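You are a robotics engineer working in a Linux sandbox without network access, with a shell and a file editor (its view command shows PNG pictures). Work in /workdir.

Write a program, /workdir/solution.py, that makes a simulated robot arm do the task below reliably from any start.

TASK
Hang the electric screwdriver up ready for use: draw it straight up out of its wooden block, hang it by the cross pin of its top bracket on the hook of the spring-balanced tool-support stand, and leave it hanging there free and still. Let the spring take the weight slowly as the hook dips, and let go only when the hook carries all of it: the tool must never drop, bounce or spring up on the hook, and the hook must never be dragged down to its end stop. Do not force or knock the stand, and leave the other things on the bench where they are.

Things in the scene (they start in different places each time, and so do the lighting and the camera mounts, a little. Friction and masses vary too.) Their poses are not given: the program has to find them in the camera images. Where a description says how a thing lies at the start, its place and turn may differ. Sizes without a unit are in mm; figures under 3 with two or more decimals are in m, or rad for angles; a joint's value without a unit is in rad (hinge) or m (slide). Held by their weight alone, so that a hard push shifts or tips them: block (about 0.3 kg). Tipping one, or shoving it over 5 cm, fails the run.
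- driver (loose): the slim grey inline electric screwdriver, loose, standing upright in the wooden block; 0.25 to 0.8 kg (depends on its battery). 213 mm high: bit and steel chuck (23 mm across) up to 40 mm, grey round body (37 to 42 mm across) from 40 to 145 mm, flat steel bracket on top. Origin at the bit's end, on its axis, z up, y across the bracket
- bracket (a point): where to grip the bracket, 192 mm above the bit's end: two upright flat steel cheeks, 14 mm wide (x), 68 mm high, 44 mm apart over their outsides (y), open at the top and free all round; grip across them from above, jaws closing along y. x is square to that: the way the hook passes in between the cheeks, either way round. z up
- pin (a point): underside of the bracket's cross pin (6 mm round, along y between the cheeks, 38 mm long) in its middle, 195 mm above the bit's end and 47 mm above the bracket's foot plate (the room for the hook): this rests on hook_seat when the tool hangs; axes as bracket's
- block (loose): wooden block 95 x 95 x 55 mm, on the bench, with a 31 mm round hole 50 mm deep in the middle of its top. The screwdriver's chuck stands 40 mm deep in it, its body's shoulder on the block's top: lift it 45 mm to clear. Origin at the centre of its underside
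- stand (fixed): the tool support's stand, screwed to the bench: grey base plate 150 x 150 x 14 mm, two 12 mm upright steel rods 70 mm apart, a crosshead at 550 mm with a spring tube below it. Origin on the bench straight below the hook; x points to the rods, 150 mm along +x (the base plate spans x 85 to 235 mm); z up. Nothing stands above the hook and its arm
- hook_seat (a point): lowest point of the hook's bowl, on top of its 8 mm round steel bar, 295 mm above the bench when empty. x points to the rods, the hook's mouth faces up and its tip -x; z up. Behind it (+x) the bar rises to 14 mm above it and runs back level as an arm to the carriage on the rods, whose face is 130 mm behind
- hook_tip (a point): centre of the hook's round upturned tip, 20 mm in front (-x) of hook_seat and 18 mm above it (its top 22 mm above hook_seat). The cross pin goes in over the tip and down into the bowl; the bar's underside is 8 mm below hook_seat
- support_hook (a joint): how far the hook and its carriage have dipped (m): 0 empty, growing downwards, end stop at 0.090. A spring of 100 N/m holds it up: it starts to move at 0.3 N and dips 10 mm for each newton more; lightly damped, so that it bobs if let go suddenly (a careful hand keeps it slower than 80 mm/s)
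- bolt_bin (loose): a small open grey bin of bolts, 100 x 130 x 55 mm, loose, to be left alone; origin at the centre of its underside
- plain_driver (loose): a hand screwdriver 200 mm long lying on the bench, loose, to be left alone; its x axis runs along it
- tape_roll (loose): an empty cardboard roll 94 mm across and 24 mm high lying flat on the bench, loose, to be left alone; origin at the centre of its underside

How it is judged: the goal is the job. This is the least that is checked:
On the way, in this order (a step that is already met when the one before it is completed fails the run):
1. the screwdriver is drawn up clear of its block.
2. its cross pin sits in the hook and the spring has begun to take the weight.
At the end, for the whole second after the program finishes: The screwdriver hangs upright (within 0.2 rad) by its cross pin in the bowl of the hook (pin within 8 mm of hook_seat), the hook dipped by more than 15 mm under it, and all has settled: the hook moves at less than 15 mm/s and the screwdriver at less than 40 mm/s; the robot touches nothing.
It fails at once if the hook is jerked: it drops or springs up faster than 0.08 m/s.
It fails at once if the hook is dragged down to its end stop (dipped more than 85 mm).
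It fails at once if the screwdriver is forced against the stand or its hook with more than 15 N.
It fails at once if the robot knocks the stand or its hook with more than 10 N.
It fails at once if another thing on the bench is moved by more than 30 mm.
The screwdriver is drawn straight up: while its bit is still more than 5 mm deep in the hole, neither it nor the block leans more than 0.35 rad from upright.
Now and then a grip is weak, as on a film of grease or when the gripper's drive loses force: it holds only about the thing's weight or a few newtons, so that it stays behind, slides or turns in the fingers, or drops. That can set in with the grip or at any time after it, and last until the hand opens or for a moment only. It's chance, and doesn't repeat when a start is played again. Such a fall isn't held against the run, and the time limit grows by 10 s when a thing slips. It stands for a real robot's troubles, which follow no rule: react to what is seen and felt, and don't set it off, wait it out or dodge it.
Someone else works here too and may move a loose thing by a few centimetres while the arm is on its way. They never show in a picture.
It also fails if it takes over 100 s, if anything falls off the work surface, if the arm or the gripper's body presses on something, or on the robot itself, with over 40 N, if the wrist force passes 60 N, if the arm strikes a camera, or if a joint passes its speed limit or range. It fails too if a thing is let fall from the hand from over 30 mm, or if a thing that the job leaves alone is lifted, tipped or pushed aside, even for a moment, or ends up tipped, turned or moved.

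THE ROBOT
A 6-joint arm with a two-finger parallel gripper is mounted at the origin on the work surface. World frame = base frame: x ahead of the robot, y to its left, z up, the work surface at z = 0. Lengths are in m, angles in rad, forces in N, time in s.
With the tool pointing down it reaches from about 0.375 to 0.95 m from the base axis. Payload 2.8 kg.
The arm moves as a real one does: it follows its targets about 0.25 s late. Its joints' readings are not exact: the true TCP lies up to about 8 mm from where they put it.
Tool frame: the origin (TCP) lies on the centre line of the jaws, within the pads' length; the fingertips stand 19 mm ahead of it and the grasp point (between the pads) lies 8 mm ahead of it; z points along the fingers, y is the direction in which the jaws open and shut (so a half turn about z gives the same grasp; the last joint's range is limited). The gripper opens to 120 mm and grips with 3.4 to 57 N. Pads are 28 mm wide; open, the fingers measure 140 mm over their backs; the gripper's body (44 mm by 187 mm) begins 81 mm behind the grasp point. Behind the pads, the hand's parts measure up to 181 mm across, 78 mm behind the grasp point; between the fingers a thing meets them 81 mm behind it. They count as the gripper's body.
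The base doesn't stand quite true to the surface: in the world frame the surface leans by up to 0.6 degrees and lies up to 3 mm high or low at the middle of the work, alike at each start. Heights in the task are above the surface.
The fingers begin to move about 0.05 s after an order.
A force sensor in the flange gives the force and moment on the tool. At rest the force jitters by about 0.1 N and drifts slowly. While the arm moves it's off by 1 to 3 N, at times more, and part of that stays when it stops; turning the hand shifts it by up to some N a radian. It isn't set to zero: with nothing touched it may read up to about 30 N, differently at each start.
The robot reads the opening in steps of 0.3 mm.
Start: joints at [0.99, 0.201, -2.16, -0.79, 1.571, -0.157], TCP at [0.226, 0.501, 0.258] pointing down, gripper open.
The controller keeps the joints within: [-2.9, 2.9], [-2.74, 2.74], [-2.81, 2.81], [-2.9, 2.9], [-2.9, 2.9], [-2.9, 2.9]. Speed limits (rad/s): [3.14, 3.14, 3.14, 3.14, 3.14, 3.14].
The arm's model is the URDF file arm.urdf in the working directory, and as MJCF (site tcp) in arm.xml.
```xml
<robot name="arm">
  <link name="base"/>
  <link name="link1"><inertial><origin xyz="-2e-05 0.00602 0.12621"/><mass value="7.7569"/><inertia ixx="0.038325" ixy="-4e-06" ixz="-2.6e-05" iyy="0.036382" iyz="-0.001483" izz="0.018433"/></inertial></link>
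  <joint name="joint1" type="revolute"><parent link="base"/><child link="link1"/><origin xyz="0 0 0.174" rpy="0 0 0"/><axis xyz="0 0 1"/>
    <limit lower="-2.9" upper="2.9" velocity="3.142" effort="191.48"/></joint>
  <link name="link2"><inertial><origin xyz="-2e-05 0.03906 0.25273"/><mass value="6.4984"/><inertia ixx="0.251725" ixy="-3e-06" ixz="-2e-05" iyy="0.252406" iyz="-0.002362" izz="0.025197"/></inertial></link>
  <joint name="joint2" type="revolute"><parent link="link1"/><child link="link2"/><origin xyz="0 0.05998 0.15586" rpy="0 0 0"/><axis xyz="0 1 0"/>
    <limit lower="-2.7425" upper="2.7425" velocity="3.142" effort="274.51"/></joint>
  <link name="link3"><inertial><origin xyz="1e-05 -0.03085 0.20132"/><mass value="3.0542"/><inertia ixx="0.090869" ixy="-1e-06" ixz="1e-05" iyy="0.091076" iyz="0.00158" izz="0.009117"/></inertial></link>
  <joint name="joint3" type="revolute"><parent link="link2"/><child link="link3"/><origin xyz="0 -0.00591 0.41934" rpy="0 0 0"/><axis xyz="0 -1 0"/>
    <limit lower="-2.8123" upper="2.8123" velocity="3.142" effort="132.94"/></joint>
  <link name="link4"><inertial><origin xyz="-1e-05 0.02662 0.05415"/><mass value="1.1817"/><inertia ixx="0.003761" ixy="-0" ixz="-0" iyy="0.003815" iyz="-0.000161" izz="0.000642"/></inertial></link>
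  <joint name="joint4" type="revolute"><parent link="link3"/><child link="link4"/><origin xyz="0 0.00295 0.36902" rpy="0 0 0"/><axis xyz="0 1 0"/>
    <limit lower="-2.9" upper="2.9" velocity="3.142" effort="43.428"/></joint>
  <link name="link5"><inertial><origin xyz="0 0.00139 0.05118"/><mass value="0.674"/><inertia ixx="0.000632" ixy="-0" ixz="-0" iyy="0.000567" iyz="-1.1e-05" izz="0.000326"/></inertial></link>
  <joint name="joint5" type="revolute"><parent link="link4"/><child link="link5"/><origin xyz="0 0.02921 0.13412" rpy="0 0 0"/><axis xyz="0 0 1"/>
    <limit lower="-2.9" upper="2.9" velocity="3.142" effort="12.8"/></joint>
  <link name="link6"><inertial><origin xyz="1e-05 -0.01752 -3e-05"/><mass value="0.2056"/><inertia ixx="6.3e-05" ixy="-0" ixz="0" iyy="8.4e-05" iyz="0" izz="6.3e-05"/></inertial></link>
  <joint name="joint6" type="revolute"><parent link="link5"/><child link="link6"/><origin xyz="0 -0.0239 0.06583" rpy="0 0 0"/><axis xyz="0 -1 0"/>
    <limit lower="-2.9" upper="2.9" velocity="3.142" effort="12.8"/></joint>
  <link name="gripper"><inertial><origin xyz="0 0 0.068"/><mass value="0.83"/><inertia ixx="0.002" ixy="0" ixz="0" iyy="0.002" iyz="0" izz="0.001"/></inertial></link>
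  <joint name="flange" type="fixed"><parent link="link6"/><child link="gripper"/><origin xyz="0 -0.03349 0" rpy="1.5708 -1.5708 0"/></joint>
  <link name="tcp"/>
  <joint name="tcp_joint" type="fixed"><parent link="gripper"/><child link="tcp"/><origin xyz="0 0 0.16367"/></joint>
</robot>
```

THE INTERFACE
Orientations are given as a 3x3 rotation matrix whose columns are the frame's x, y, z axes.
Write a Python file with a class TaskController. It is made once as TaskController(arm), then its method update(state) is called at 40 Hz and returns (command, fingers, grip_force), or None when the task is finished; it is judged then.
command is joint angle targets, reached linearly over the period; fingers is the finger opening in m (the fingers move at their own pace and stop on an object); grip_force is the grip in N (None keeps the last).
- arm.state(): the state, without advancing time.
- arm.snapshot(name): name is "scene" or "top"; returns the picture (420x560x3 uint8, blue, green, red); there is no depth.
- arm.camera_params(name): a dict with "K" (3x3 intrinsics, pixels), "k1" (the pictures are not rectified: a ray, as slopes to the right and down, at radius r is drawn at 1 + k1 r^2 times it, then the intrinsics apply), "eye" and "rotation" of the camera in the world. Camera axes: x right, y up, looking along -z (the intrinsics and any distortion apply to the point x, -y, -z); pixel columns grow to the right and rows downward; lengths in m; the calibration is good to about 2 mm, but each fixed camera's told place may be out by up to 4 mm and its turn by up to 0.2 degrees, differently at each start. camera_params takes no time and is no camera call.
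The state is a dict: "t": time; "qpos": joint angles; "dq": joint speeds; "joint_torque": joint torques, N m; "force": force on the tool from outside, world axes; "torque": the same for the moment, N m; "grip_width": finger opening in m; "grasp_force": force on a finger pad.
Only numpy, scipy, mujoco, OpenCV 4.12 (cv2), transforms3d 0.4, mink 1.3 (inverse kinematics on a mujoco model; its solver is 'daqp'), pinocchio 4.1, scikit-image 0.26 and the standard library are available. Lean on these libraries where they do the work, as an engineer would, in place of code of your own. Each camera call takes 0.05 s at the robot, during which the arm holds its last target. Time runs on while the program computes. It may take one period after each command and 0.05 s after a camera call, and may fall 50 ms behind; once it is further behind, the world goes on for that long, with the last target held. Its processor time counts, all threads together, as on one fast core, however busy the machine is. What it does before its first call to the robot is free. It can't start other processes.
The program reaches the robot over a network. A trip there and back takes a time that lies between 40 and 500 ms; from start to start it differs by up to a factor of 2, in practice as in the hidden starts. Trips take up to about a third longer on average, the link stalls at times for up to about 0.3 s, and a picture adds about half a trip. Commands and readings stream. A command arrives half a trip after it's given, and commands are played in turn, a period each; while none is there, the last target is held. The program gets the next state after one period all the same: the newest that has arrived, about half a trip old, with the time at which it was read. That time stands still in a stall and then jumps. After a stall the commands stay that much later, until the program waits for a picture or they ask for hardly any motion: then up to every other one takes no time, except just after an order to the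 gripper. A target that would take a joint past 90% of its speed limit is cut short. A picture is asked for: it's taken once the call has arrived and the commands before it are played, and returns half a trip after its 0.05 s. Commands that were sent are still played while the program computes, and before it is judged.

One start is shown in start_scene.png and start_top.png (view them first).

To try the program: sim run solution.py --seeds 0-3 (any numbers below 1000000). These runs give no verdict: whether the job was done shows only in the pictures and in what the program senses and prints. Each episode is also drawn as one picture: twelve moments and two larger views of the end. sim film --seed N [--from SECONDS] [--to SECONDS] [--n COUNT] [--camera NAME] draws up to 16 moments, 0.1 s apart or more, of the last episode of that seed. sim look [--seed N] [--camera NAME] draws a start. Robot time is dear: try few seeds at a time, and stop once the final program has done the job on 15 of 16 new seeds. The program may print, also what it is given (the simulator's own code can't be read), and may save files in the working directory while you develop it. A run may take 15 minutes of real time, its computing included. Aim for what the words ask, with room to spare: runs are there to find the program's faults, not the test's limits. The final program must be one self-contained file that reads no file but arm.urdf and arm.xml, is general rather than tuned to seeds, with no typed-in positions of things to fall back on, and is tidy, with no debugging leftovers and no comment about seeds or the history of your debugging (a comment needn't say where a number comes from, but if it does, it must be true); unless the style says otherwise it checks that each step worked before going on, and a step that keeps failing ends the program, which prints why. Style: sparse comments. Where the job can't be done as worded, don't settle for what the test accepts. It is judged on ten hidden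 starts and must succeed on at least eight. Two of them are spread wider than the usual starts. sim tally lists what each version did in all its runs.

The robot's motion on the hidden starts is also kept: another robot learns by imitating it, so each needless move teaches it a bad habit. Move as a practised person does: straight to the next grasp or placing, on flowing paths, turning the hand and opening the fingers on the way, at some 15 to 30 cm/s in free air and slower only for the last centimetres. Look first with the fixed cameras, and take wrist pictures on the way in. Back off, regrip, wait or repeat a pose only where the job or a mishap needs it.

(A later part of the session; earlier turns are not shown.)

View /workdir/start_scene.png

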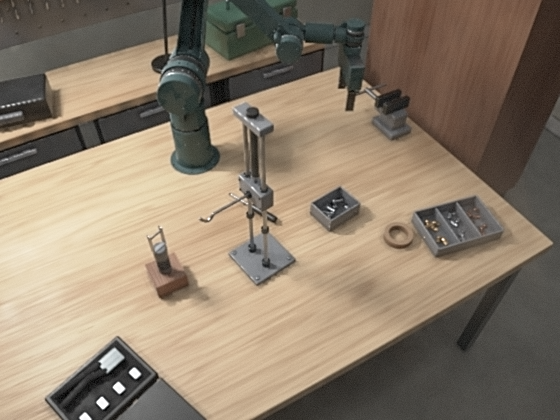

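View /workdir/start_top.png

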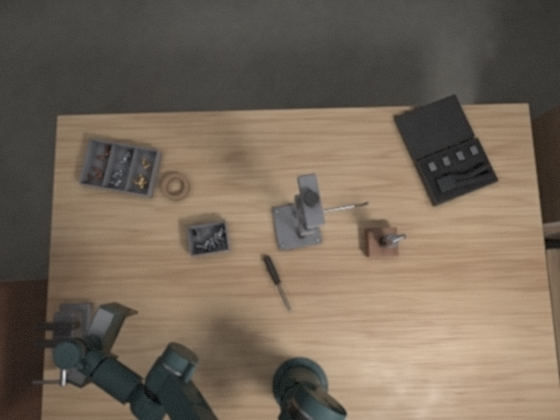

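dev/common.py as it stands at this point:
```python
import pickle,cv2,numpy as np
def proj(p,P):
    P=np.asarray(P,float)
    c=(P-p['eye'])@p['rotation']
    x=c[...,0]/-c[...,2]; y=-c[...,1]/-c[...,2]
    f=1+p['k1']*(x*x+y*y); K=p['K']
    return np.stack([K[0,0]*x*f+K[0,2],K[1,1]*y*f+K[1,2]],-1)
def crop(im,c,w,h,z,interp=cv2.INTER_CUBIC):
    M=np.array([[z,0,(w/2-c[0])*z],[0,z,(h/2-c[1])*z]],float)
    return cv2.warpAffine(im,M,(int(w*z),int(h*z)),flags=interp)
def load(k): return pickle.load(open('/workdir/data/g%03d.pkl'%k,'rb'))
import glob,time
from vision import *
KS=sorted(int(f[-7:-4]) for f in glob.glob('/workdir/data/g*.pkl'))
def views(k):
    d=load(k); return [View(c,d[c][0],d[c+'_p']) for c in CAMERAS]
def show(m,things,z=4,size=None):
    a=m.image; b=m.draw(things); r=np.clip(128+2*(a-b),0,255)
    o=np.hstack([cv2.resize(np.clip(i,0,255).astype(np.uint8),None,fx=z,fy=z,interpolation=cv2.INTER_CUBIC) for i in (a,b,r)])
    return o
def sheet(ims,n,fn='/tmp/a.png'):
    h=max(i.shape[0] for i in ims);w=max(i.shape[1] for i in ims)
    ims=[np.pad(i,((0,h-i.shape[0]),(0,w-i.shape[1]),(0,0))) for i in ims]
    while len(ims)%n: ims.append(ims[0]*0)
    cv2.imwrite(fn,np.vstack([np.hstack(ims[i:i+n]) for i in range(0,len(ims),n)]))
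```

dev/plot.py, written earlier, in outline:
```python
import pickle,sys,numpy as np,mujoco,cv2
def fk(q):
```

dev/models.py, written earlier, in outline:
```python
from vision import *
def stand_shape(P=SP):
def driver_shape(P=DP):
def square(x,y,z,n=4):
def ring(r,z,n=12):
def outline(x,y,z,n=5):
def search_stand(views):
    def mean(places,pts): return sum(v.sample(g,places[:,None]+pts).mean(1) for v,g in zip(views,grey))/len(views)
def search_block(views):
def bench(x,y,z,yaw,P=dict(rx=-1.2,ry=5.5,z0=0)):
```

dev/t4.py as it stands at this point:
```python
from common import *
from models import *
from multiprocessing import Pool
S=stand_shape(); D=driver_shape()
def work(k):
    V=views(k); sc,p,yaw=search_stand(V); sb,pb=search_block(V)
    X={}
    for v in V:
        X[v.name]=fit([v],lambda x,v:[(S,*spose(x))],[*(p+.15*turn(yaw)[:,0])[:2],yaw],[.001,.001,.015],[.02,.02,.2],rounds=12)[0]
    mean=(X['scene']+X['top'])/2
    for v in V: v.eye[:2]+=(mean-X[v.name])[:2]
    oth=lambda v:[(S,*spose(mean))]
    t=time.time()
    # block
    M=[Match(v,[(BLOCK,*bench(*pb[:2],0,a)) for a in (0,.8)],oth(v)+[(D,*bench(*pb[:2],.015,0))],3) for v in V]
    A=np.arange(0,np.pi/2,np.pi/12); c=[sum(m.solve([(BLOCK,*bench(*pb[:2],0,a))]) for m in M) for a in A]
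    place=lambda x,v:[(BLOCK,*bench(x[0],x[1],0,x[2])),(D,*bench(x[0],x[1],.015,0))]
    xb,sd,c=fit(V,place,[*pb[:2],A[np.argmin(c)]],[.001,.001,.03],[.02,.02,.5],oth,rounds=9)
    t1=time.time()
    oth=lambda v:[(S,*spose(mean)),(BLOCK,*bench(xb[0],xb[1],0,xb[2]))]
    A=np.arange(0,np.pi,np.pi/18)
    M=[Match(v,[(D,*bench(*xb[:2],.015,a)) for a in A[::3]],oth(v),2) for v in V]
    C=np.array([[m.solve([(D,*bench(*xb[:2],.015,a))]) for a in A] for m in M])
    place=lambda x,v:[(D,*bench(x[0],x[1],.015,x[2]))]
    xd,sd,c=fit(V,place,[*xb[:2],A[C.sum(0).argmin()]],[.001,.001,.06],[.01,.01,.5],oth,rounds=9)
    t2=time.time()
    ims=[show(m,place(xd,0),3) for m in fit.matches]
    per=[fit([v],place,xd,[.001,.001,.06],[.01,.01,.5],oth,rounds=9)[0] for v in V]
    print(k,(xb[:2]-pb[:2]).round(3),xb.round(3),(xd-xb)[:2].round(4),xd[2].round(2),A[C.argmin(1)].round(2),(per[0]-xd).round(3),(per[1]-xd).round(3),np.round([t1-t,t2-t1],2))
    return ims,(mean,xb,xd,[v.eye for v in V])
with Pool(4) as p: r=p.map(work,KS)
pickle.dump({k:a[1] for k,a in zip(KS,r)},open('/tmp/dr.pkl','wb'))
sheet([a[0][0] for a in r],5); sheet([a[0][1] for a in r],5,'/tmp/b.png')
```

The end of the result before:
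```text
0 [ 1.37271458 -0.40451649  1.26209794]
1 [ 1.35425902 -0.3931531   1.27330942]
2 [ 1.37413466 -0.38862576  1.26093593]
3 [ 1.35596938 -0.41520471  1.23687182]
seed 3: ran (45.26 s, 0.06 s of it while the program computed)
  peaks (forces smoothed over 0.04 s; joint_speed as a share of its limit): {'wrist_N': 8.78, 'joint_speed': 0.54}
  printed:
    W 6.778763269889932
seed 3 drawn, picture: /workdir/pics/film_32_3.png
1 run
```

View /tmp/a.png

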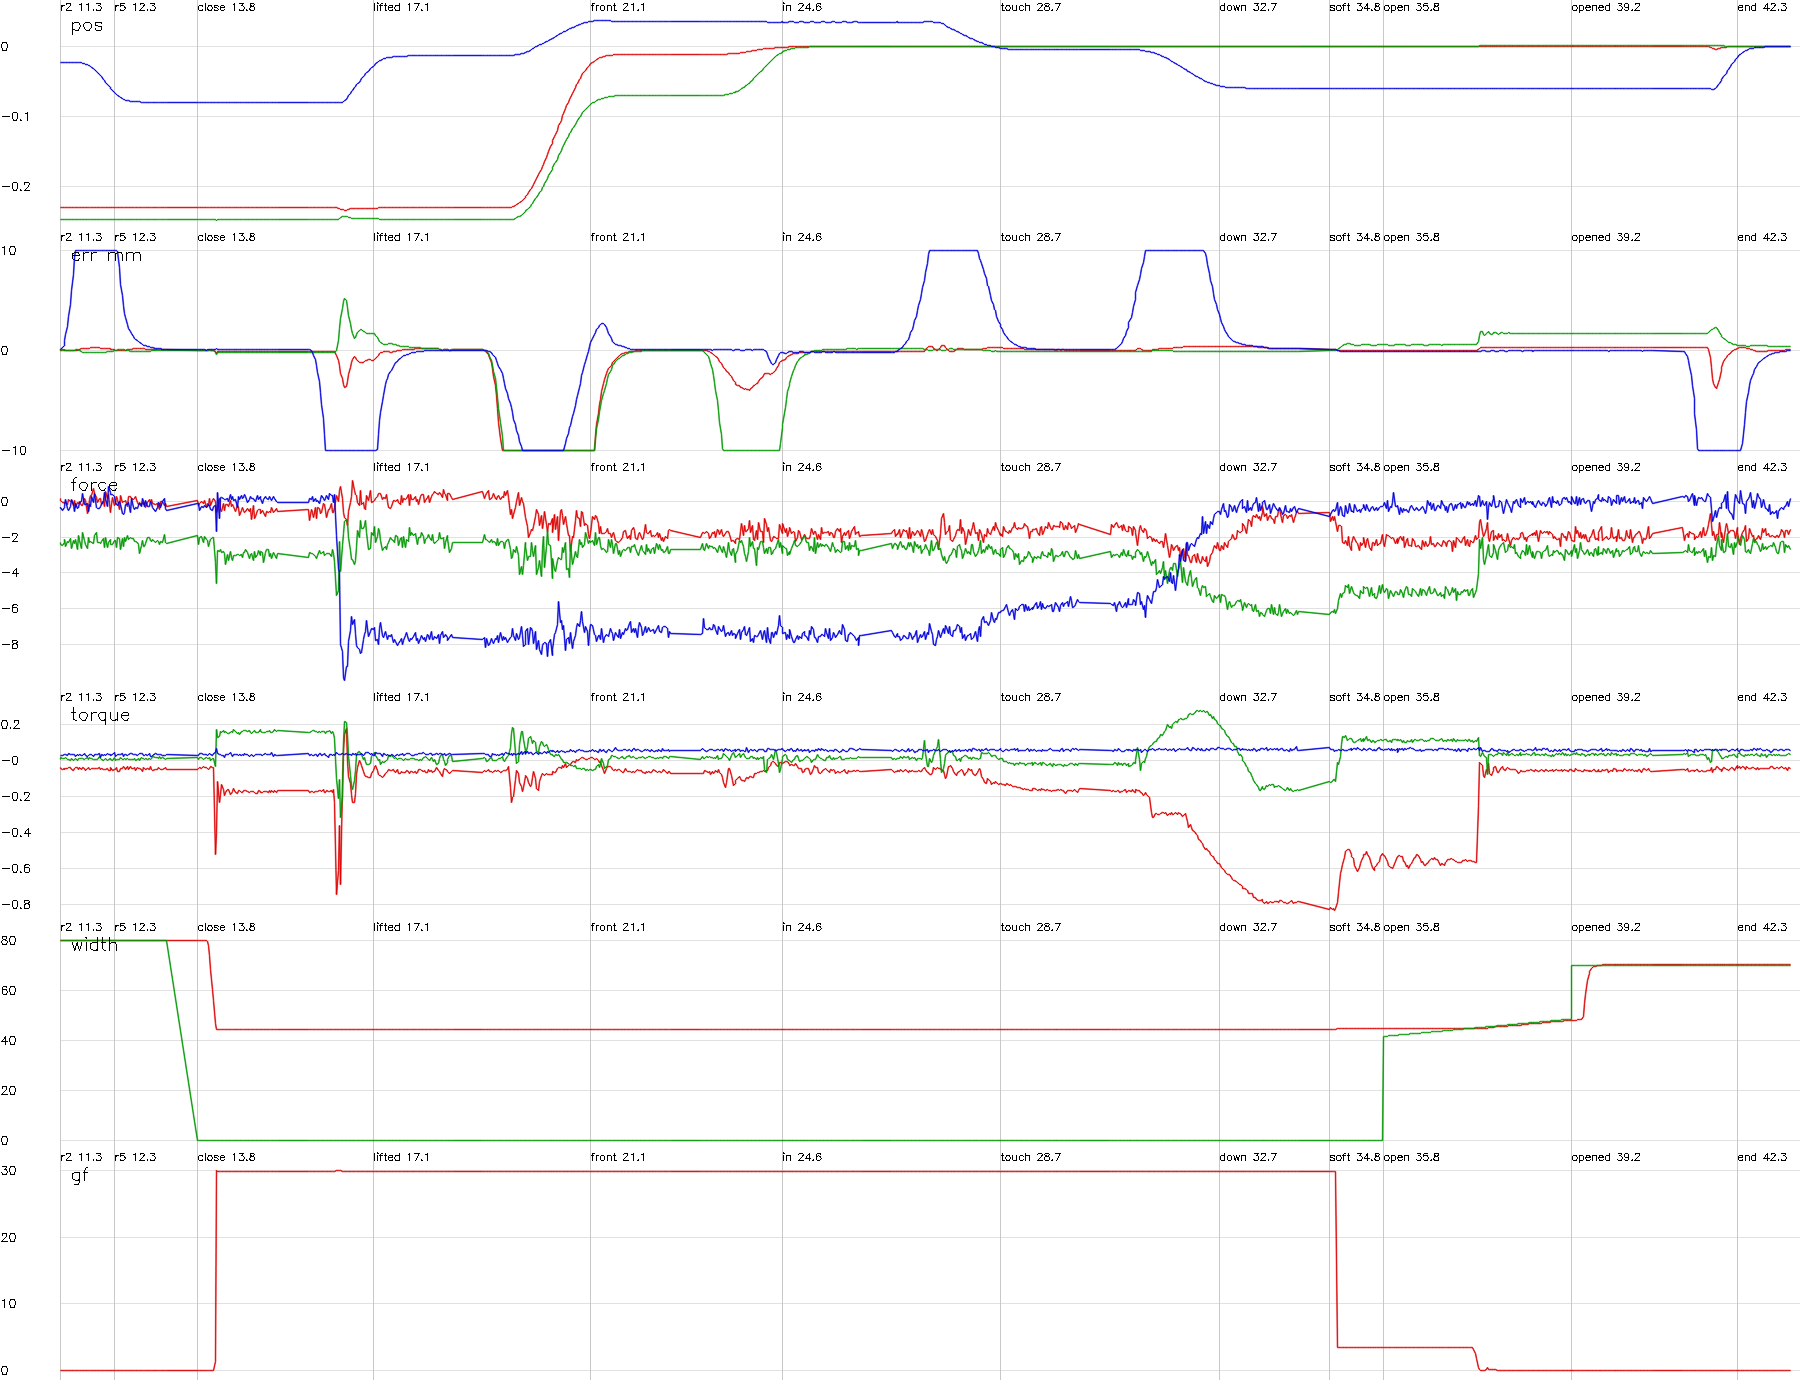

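```bash
cd /workdir/dev; python3 -c "
from common import *
from plot import fk
log,pics=pickle.load(open('../data/e1.pkl','rb'))
for l in log:
    s=l[0]
    if 37.1<s['t']<37.9: print(round(s['t'],3),round(l[2]*1000,2),round(s['grip_width']*1000,2),round(s['grasp_force'],2),s['force'].round(2),s['torque'].round(3))
print(sorted(set(round(l[0]['grip_width']*1000,2) for l in log if 15<l[0]['t']<38)))
ims=[];ims2=[]
for d in pics:
    p,R=fk(d['state']['qpos'])
    ims.append(crop(d['scene'][0],proj(d['scene_p'],p-[0,0,.0]),100,150,4)); ims2.append(crop(d['top'][0],proj(d['top_p'],p+[0,0,.05]),110,130,3))
    cv2.putText(ims[-1],d['tag'],(5,20),0,.7,(0,255,255),2)
sheet(ims,4); sheet(ims2,6,'/tmp/b.png')
"
```

View /tmp/a.png

View /tmp/b.png

```text
37.108 44.15 44.45 3.39 [ 2.66 -5.47  0.17] [-0.563  0.04   0.025]
37.133 44.2 44.45 3.39 [ 2.61 -4.99  0.38] [-0.568  0.049  0.031]
37.15 44.25 44.45 3.39 [ 2.56 -5.14  0.37] [-0.57   0.048  0.041]
37.183 44.3 44.45 3.39 [ 2.39 -5.14  0.52] [-0.568  0.046  0.023]
37.208 44.35 44.45 3.39 [ 2.42 -4.97  0.15] [-0.569  0.048  0.036]
37.217 44.4 44.45 3.39 [ 2.55 -5.08  0.47] [-0.554  0.045  0.032]
37.258 44.45 44.45 3.39 [ 2.75 -4.91  0.21] [-0.558  0.048  0.036]
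37.275 44.5 44.45 3.39 [ 2.26 -5.    0.24] [-0.553  0.054  0.032]
37.308 44.55 44.45 3.39 [ 2.59 -4.91  0.58] [-0.56   0.04   0.024]
37.325 44.6 44.45 3.39 [ 2.25 -5.2   0.39] [-0.557  0.053  0.037]
37.342 44.65 44.45 3.39 [ 2.19 -5.21  0.48] [-0.556  0.054  0.037]
37.375 44.7 44.45 3.39 [ 2.51 -5.02  0.32] [-0.557  0.043  0.033]
37.408 44.75 44.45 3.36 [ 2.42 -4.84  0.44] [-0.56   0.045  0.032]
37.425 44.8 44.45 3.02 [ 2.42 -5.31  0.35] [-0.562  0.035  0.037]
37.45 44.85 44.45 2.45 [ 2.81 -5.07  0.63] [-0.568  0.045  0.034]
37.483 44.9 44.45 1.7 [ 2.55 -4.89  0.27] [-0.566  0.044  0.032]
37.508 44.95 44.45 0.3 [ 2.68 -3.98  0.89] [-0.255  0.064  0.042]
37.525 45.0 44.45 0.04 [ 3.52 -2.08  0.85] [-0.014 -0.037  0.028]
37.55 45.05 44.7 0.0 [ 3.7  -2.59  0.26] [-0.019 -0.043  0.044]
37.583 45.1 44.7 0.0 [ 3.   -1.99  0.6 ] [-0.028 -0.019  0.024]
37.608 45.15 44.7 0.0 [ 2.75 -3.2   0.42] [-0.086 -0.031  0.029]
37.633 45.2 44.7 0.0 [ 2.85 -3.47  0.33] [-0.099 -0.042  0.029]
37.658 45.25 44.7 0.0 [ 3.17 -3.01  0.55] [-0.053 -0.05   0.025]
37.675 45.3 44.7 0.33 [ 3.52 -2.67 -0.42] [-0.071 -0.143  0.021]
37.708 45.35 44.96 0.0 [ 2.67 -2.37  0.22] [-0.02  -0.031  0.025]
37.725 45.4 44.96 0.01 [ 2.48 -2.98  0.48] [-0.076 -0.031  0.024]
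37.758 45.45 44.96 0.01 [ 3.   -3.08  0.28] [-0.084 -0.03   0.041]
37.783 45.5 44.96 0.01 [ 3.08 -2.81  0.75] [-0.056 -0.044  0.032]
37.8 45.55 44.96 0.02 [ 2.53 -2.37  0.92] [-0.041 -0.044  0.028]
37.833 45.6 45.21 0.0 [ 2.79 -2.71  0.2 ] [-0.037 -0.03   0.028]
37.858 45.65 45.21 0.0 [ 2.59 -3.18  0.3 ] [-0.069 -0.031  0.024]
37.883 45.7 45.21 0.0 [ 2.88 -2.69  0.26] [-0.07  -0.018  0.035]
[44.2, 44.45, 44.7, 44.96, 45.21, 45.47]
```

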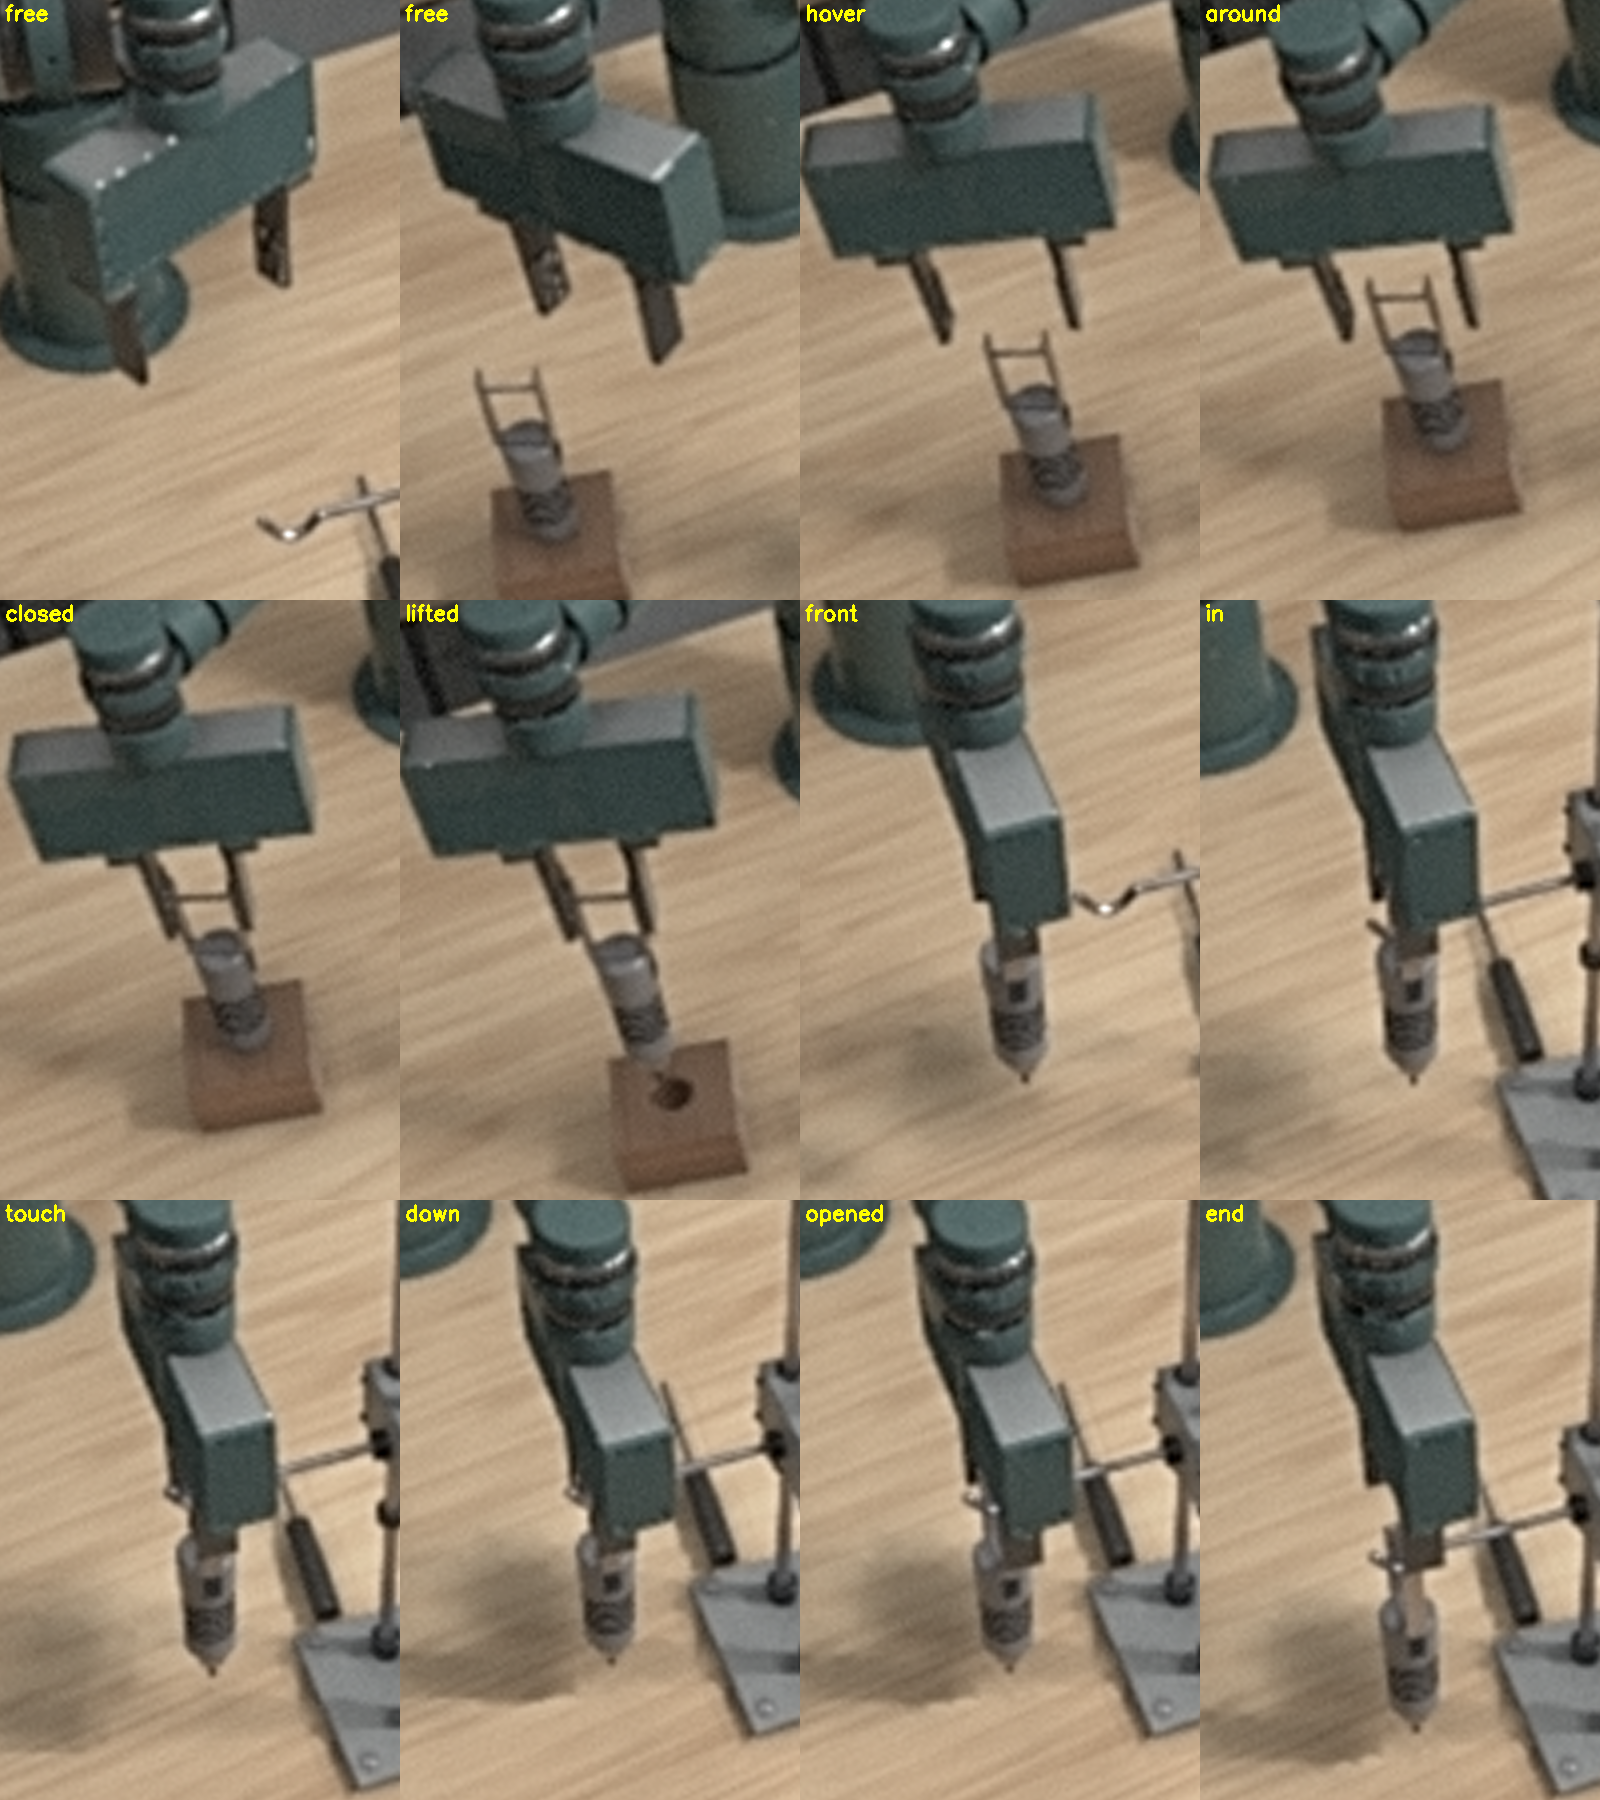

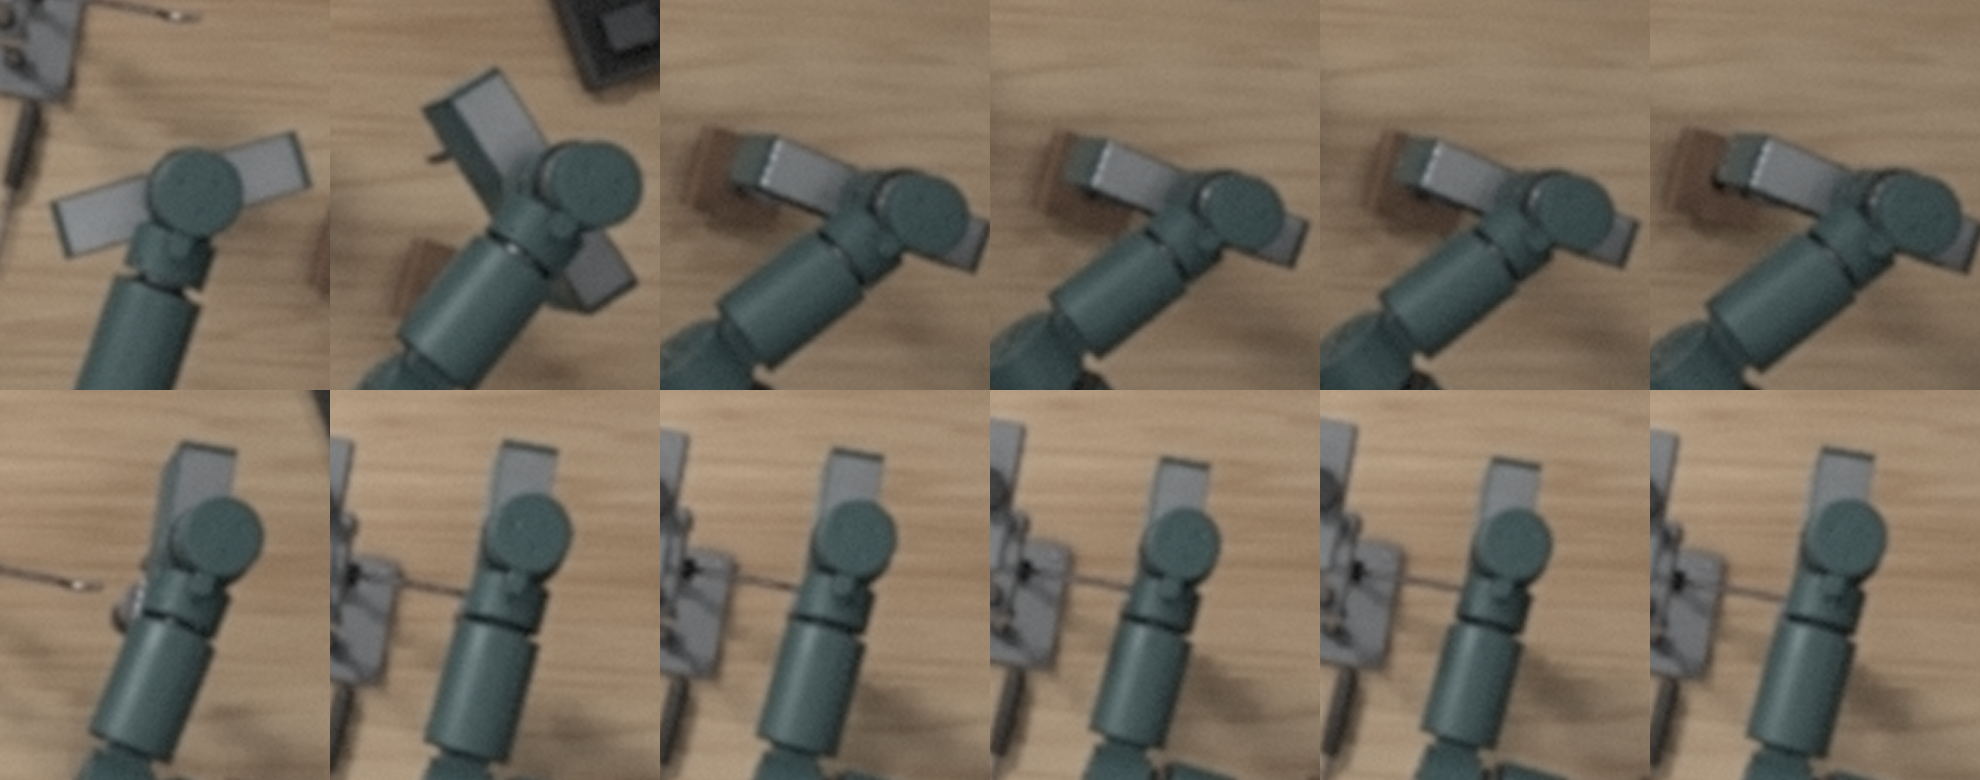

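```bash
cd /workdir/dev; cat >> models.py <<'E'
HP=dict(hx=22,hy=93.5,h0=-135,h1=-73,nr=27,n1=-163,wr=31,w1=-262,ft=7,fx=14,f1=19,sl=28,s1=-66,sx=12,r5=30,a5=45,r4=35,a4=68,b4=165,lz=-221)
def hand_shape(w,P=HP):
    g=type('g',(),P); w=w*500
    parts=[box((-g.hx,g.hx),(-g.hy,g.hy),(g.h0,g.h1),5),rod((0,0,g.h0),(0,0,g.n1),g.nr,6),rod((0,0,g.n1),(0,0,g.w1),g.wr,7)]
    for s in (-1,1):
        parts+=[box((-g.fx,g.fx),(s*w,s*(w+g.ft)),(g.h1,g.f1),2),box((-g.sx,g.sx),(s*w,s*(w+g.sl)),(g.h1,g.s1),4)]
    return Shape(parts)
def wrist_shape(P=HP):
    g=type('g',(),P)
    return Shape([rod((-25,0,g.lz),(-g.a4+4,0,g.lz),g.r5,6.5),rod((-g.a4,0,g.lz),(-g.b4,0,g.lz),g.r4,6.5)])
E
cat > t5.py <<'E'
from common import *
from models import *
import plot
from multiprocessing import Pool
data=[]
S=stand_shape()
for f in ('e0','e1'):
    log,pics=pickle.load(open('../data/%s.pkl'%f,'rb'))
    dr=pickle.load(open('/tmp/dr.pkl','rb'))[1 if f=='e0' else 0]
    for d in pics:
        V=[View(c,d[c][0],d[c+'_p']) for c in CAMERAS]
        for v,e in zip(V,dr[3]): v.eye=e
        p,R=plot.fk(d['state']['qpos']); a=plot.D.xmat[5].reshape(3,3)[:,2]; Rw=np.c_[a,np.cross(R[:,2],a),R[:,2]]
        data.append((f,d['tag'],V,p,R,Rw,d['state']['grip_width']))
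def things(i,x,H,W):
    f,tag,V,p,R,Rw,w=data[i]
    return [(H,turn(x[3])@R,p+x[:3]),(W,Rw,p+x[:3])]
def work(a):
    i,P,x,keys=a; f,tag,V,p,R,Rw,w=data[i]; H=hand_shape(w,P); W=wrist_shape(P)
    x,sd,c=fit(V,lambda x,v:things(i,x,H,W),x,[.001,.001,.001,.01],[.02,.02,.02,.05],rounds=9)
    r=[[sum(m.solve(things(i,x,hand_shape(w,Q),wrist_shape(Q))) for m in fit.matches) for Q in [dict(P,**{q:P[q]+s}) for s in (-1,0,1)]] for q in keys]
    return x,np.array(r),sd
P=dict(HP); keys=[k for k in P if k not in('h1',)]
X=[np.zeros(4) for d in data]
with Pool(4) as pool:
  for it in range(14):
    res=pool.map(work,[(i,P,X[i],keys) for i in range(len(data))])
    X=[r[0] for r in res]; G=sum(r[1] for r in res)
    for q,(a,b,c) in zip(keys,G): P[q]=round(float(P[q]+np.clip((a-c)/2/max(a+c-2*b,1e-3),-1.5,1.5)),1)
    print(round(G[0,1]),P,flush=True)
for d,r in zip(data,res): print(d[0],d[1],d[3].round(3),(r[0]*1000).round(1),(r[2]*1000).round(2))
ims=[]
for i in (0,1,2,14,16,19):
  for v in data[i][2]:
    T=things(i,X[i],hand_shape(data[i][6],P),wrist_shape(P)); m=Match(v,T); m.solve(T); ims.append(show(m,T,2.5))
sheet(ims,2)
E
export OPENBLAS_NUM_THREADS=1; time python3 t5.py
```

View /tmp/a.png

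```text
175624 {'hx': 20.6, 'hy': 92.0, 'h0': -136.5, 'h1': -73, 'nr': 28.5, 'n1': -163.3, 'wr': 29.5, 'w1': -260.5, 'ft': 8.5, 'fx': 14.5, 'f1': 20.5, 'sl': 28.0, 's1': -66.0, 'sx': 12.0, 'r5': 29.0, 'a5': 45.0, 'r4': 33.5, 'a4': 67.7, 'b4': 163.5, 'lz': -219.5}
157473 {'hx': 20.3, 'hy': 92.1, 'h0': -138.0, 'h1': -73, 'nr': 29.3, 'n1': -161.8, 'wr': 28.1, 'w1': -259.0, 'ft': 8.7, 'fx': 13.2, 'f1': 20.1, 'sl': 29.4, 's1': -64.6, 'sx': 13.5, 'r5': 27.5, 'a5': 45.0, 'r4': 32.0, 'a4': 66.7, 'b4': 162.0, 'lz': -218.0}
145446 {'hx': 20.0, 'hy': 92.0, 'h0': -139.5, 'h1': -73, 'nr': 28.6, 'n1': -160.3, 'wr': 27.9, 'w1': -258.5, 'ft': 9.5, 'fx': 13.3, 'f1': 20.1, 'sl': 29.4, 's1': -63.1, 'sx': 15.0, 'r5': 27.5, 'a5': 45.0, 'r4': 30.5, 'a4': 66.0, 'b4': 160.5, 'lz': -217.3}
139322 {'hx': 19.8, 'hy': 92.0, 'h0': -141.0, 'h1': -73, 'nr': 28.1, 'n1': -158.8, 'wr': 28.0, 'w1': -257.2, 'ft': 9.5, 'fx': 12.9, 'f1': 20.5, 'sl': 30.1, 's1': -61.6, 'sx': 16.5, 'r5': 27.6, 'a5': 45.0, 'r4': 30.4, 'a4': 65.9, 'b4': 159.0, 'lz': -217.3}
137153 {'hx': 19.6, 'hy': 92.0, 'h0': -142.5, 'h1': -73, 'nr': 28.2, 'n1': -158.5, 'wr': 28.0, 'w1': -256.8, 'ft': 9.7, 'fx': 12.8, 'f1': 21.1, 'sl': 29.5, 's1': -60.1, 'sx': 18.0, 'r5': 27.4, 'a5': 45.0, 'r4': 30.3, 'a4': 65.6, 'b4': 157.5, 'lz': -216.8}
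135594 {'hx': 19.5, 'hy': 92.1, 'h0': -144.0, 'h1': -73, 'nr': 28.1, 'n1': -157.8, 'wr': 28.1, 'w1': -256.3, 'ft': 9.7, 'fx': 12.6, 'f1': 21.6, 'sl': 29.1, 's1': -60.7, 'sx': 17.8, 'r5': 27.5, 'a5': 45.0, 'r4': 30.3, 'a4': 65.5, 'b4': 156.0, 'lz': -216.4}
133850 {'hx': 19.4, 'hy': 92.2, 'h0': -145.5, 'h1': -73, 'nr': 28.6, 'n1': -157.5, 'wr': 28.1, 'w1': -255.9, 'ft': 9.7, 'fx': 12.6, 'f1': 22.1, 'sl': 29.1, 's1': -60.6, 'sx': 18.0, 'r5': 27.5, 'a5': 45.0, 'r4': 30.4, 'a4': 65.5, 'b4': 154.5, 'lz': -216.1}
132714 {'hx': 19.4, 'hy': 92.3, 'h0': -147.0, 'h1': -73, 'nr': 28.5, 'n1': -157.1, 'wr': 28.1, 'w1': -255.5, 'ft': 9.7, 'fx': 12.6, 'f1': 22.4, 'sl': 29.1, 's1': -60.6, 'sx': 18.2, 'r5': 27.5, 'a5': 45.0, 'r4': 30.4, 'a4': 65.4, 'b4': 153.7, 'lz': -215.8}
131951 {'hx': 19.5, 'hy': 92.4, 'h0': -148.5, 'h1': -73, 'nr': 28.4, 'n1': -156.7, 'wr': 28.1, 'w1': -255.2, 'ft': 9.7, 'fx': 12.6, 'f1': 22.9, 'sl': 29.0, 's1': -60.5, 'sx': 18.3, 'r5': 27.5, 'a5': 45.0, 'r4': 30.4, 'a4': 65.3, 'b4': 153.5, 'lz': -215.6}
131246 {'hx': 19.6, 'hy': 92.5, 'h0': -150.0, 'h1': -73, 'nr': 28.4, 'n1': -156.5, 'wr': 28.1, 'w1': -254.9, 'ft': 9.8, 'fx': 12.6, 'f1': 23.3, 'sl': 29.1, 's1': -60.4, 'sx': 18.4, 'r5': 27.5, 'a5': 45.0, 'r4': 30.4, 'a4': 65.2, 'b4': 153.5, 'lz': -215.3}
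130041 {'hx': 19.8, 'hy': 92.5, 'h0': -151.5, 'h1': -73, 'nr': 28.0, 'n1': -156.3, 'wr': 28.1, 'w1': -254.5, 'ft': 9.8, 'fx': 12.6, 'f1': 23.5, 'sl': 29.0, 's1': -60.1, 'sx': 18.6, 'r5': 27.5, 'a5': 45.0, 'r4': 30.4, 'a4': 65.1, 'b4': 153.5, 'lz': -215.0}
128254 {'hx': 20.1, 'hy': 92.6, 'h0': -153.0, 'h1': -73, 'nr': 28.3, 'n1': -156.2, 'wr': 28.1, 'w1': -254.2, 'ft': 9.9, 'fx': 12.6, 'f1': 23.8, 'sl': 29.1, 's1': -60.0, 'sx': 18.6, 'r5': 27.6, 'a5': 45.0, 'r4': 30.4, 'a4': 65.0, 'b4': 153.4, 'lz': -214.7}
126597 {'hx': 20.4, 'hy': 92.7, 'h0': -153.9, 'h1': -73, 'nr': 28.5, 'n1': -156.1, 'wr': 28.1, 'w1': -254.0, 'ft': 9.9, 'fx': 12.6, 'f1': 23.9, 'sl': 29.0, 's1': -59.9, 'sx': 18.7, 'r5': 27.6, 'a5': 45.0, 'r4': 30.5, 'a4': 65.0, 'b4': 153.4, 'lz': -214.6}
126089 {'hx': 20.6, 'hy': 92.7, 'h0': -154.2, 'h1': -73, 'nr': 28.7, 'n1': -156.2, 'wr': 28.1, 'w1': -253.9, 'ft': 10.0, 'fx': 12.7, 'f1': 24.0, 'sl': 28.9, 's1': -59.9, 'sx': 18.7, 'r5': 27.6, 'a5': 45.0, 'r4': 30.5, 'a4': 65.0, 'b4': 153.4, 'lz': -214.5}
e0 free [ 0.42 -0.05  0.36] [-1.3  2.9  6.9  0. ] [0.32 0.16 0.3  3.29]
e0 free [ 0.45 -0.25  0.36] [-2.7  2.8  3.  16.4] [0.21 0.12 0.25 2.47]
e0 hover [ 0.354 -0.313  0.27 ] [-2.9  3.   4.1  8. ] [0.21 0.13 0.26 3.29]
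e0 around [ 0.354 -0.313  0.213] [-3.4  2.9  4.5 10.9] [0.23 0.14 0.27 3.19]
e0 closed [ 0.354 -0.313  0.213] [-3.4  2.8  4.3  9.5] [0.23 0.14 0.28 3.18]
e0 lifted [ 0.354 -0.313  0.28 ] [-2.9  2.7  4.1  9.2] [0.21 0.14 0.26 2.98]
e0 front [ 0.574 -0.134  0.329] [-2.6  2.5  3.3 16.7] [0.28 0.13 0.3  2.27]
e0 in [ 0.584 -0.065  0.328] [-2.3  2.9  3.6 13. ] [0.25 0.13 0.29 1.76]
e0 touch [ 0.585 -0.065  0.288] [-2.6  3.1  3.5 14. ] [0.27 0.14 0.31 1.71]
e0 down [ 0.585 -0.065  0.278] [-2.6  3.1  3.4 15. ] [0.27 0.14 0.32 1.64]
e0 opened [ 0.585 -0.065  0.278] [-2.6  3.2  3.4 14.8] [0.27 0.14 0.32 1.52]
e0 end [ 0.585 -0.065  0.338] [-2.2  2.9  3.6 13.6] [0.24 0.13 0.27 1.65]
e1 free [ 0.42 -0.05  0.36] [1.2 0.  3.  4.5] [0.29 0.16 0.32 2.89]
e1 free [ 0.45 -0.25  0.36] [ 2.3  0.4  3.  10.6] [0.22 0.11 0.25 2.21]
e1 hover [ 0.354 -0.313  0.27 ] [ 1.2  0.7  3.  15.8] [0.24 0.12 0.26 2.67]
e1 around [ 0.354 -0.313  0.213] [ 0.7  1.   3.1 14.8] [0.29 0.12 0.31 2.67]
e1 closed [ 0.354 -0.313  0.213] [ 0.7  1.   3.  14.9] [0.28 0.12 0.3  2.58]
e1 lifted [ 0.354 -0.313  0.28 ] [ 1.2  0.7  2.8 16.4] [0.26 0.12 0.28 2.66]
e1 front [ 0.574 -0.134  0.329] [ 1.8  0.3  2.9 11.3] [0.26 0.12 0.3  2.06]
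e1 in [ 0.585 -0.065  0.328] [1.7 0.2 3.6 9.1] [0.25 0.12 0.31 1.74]
e1 touch [ 0.585 -0.065  0.289] [1.4 0.2 3.1 8.6] [0.27 0.14 0.34 1.83]
e1 down [ 0.585 -0.065  0.233] [0.7 0.3 3.2 5.3] [0.31 0.16 0.4  2.13]
e1 opened [ 0.585 -0.064  0.233] [0.8 0.2 3.3 6.5] [0.31 0.15 0.37 1.85]
e1 end [ 0.585 -0.065  0.293] [1.4 0.3 3.1 9.2] [0.27 0.14 0.32 1.63]

real	1m11.980s
user	4m27.148s
sys	0m0.335s
```

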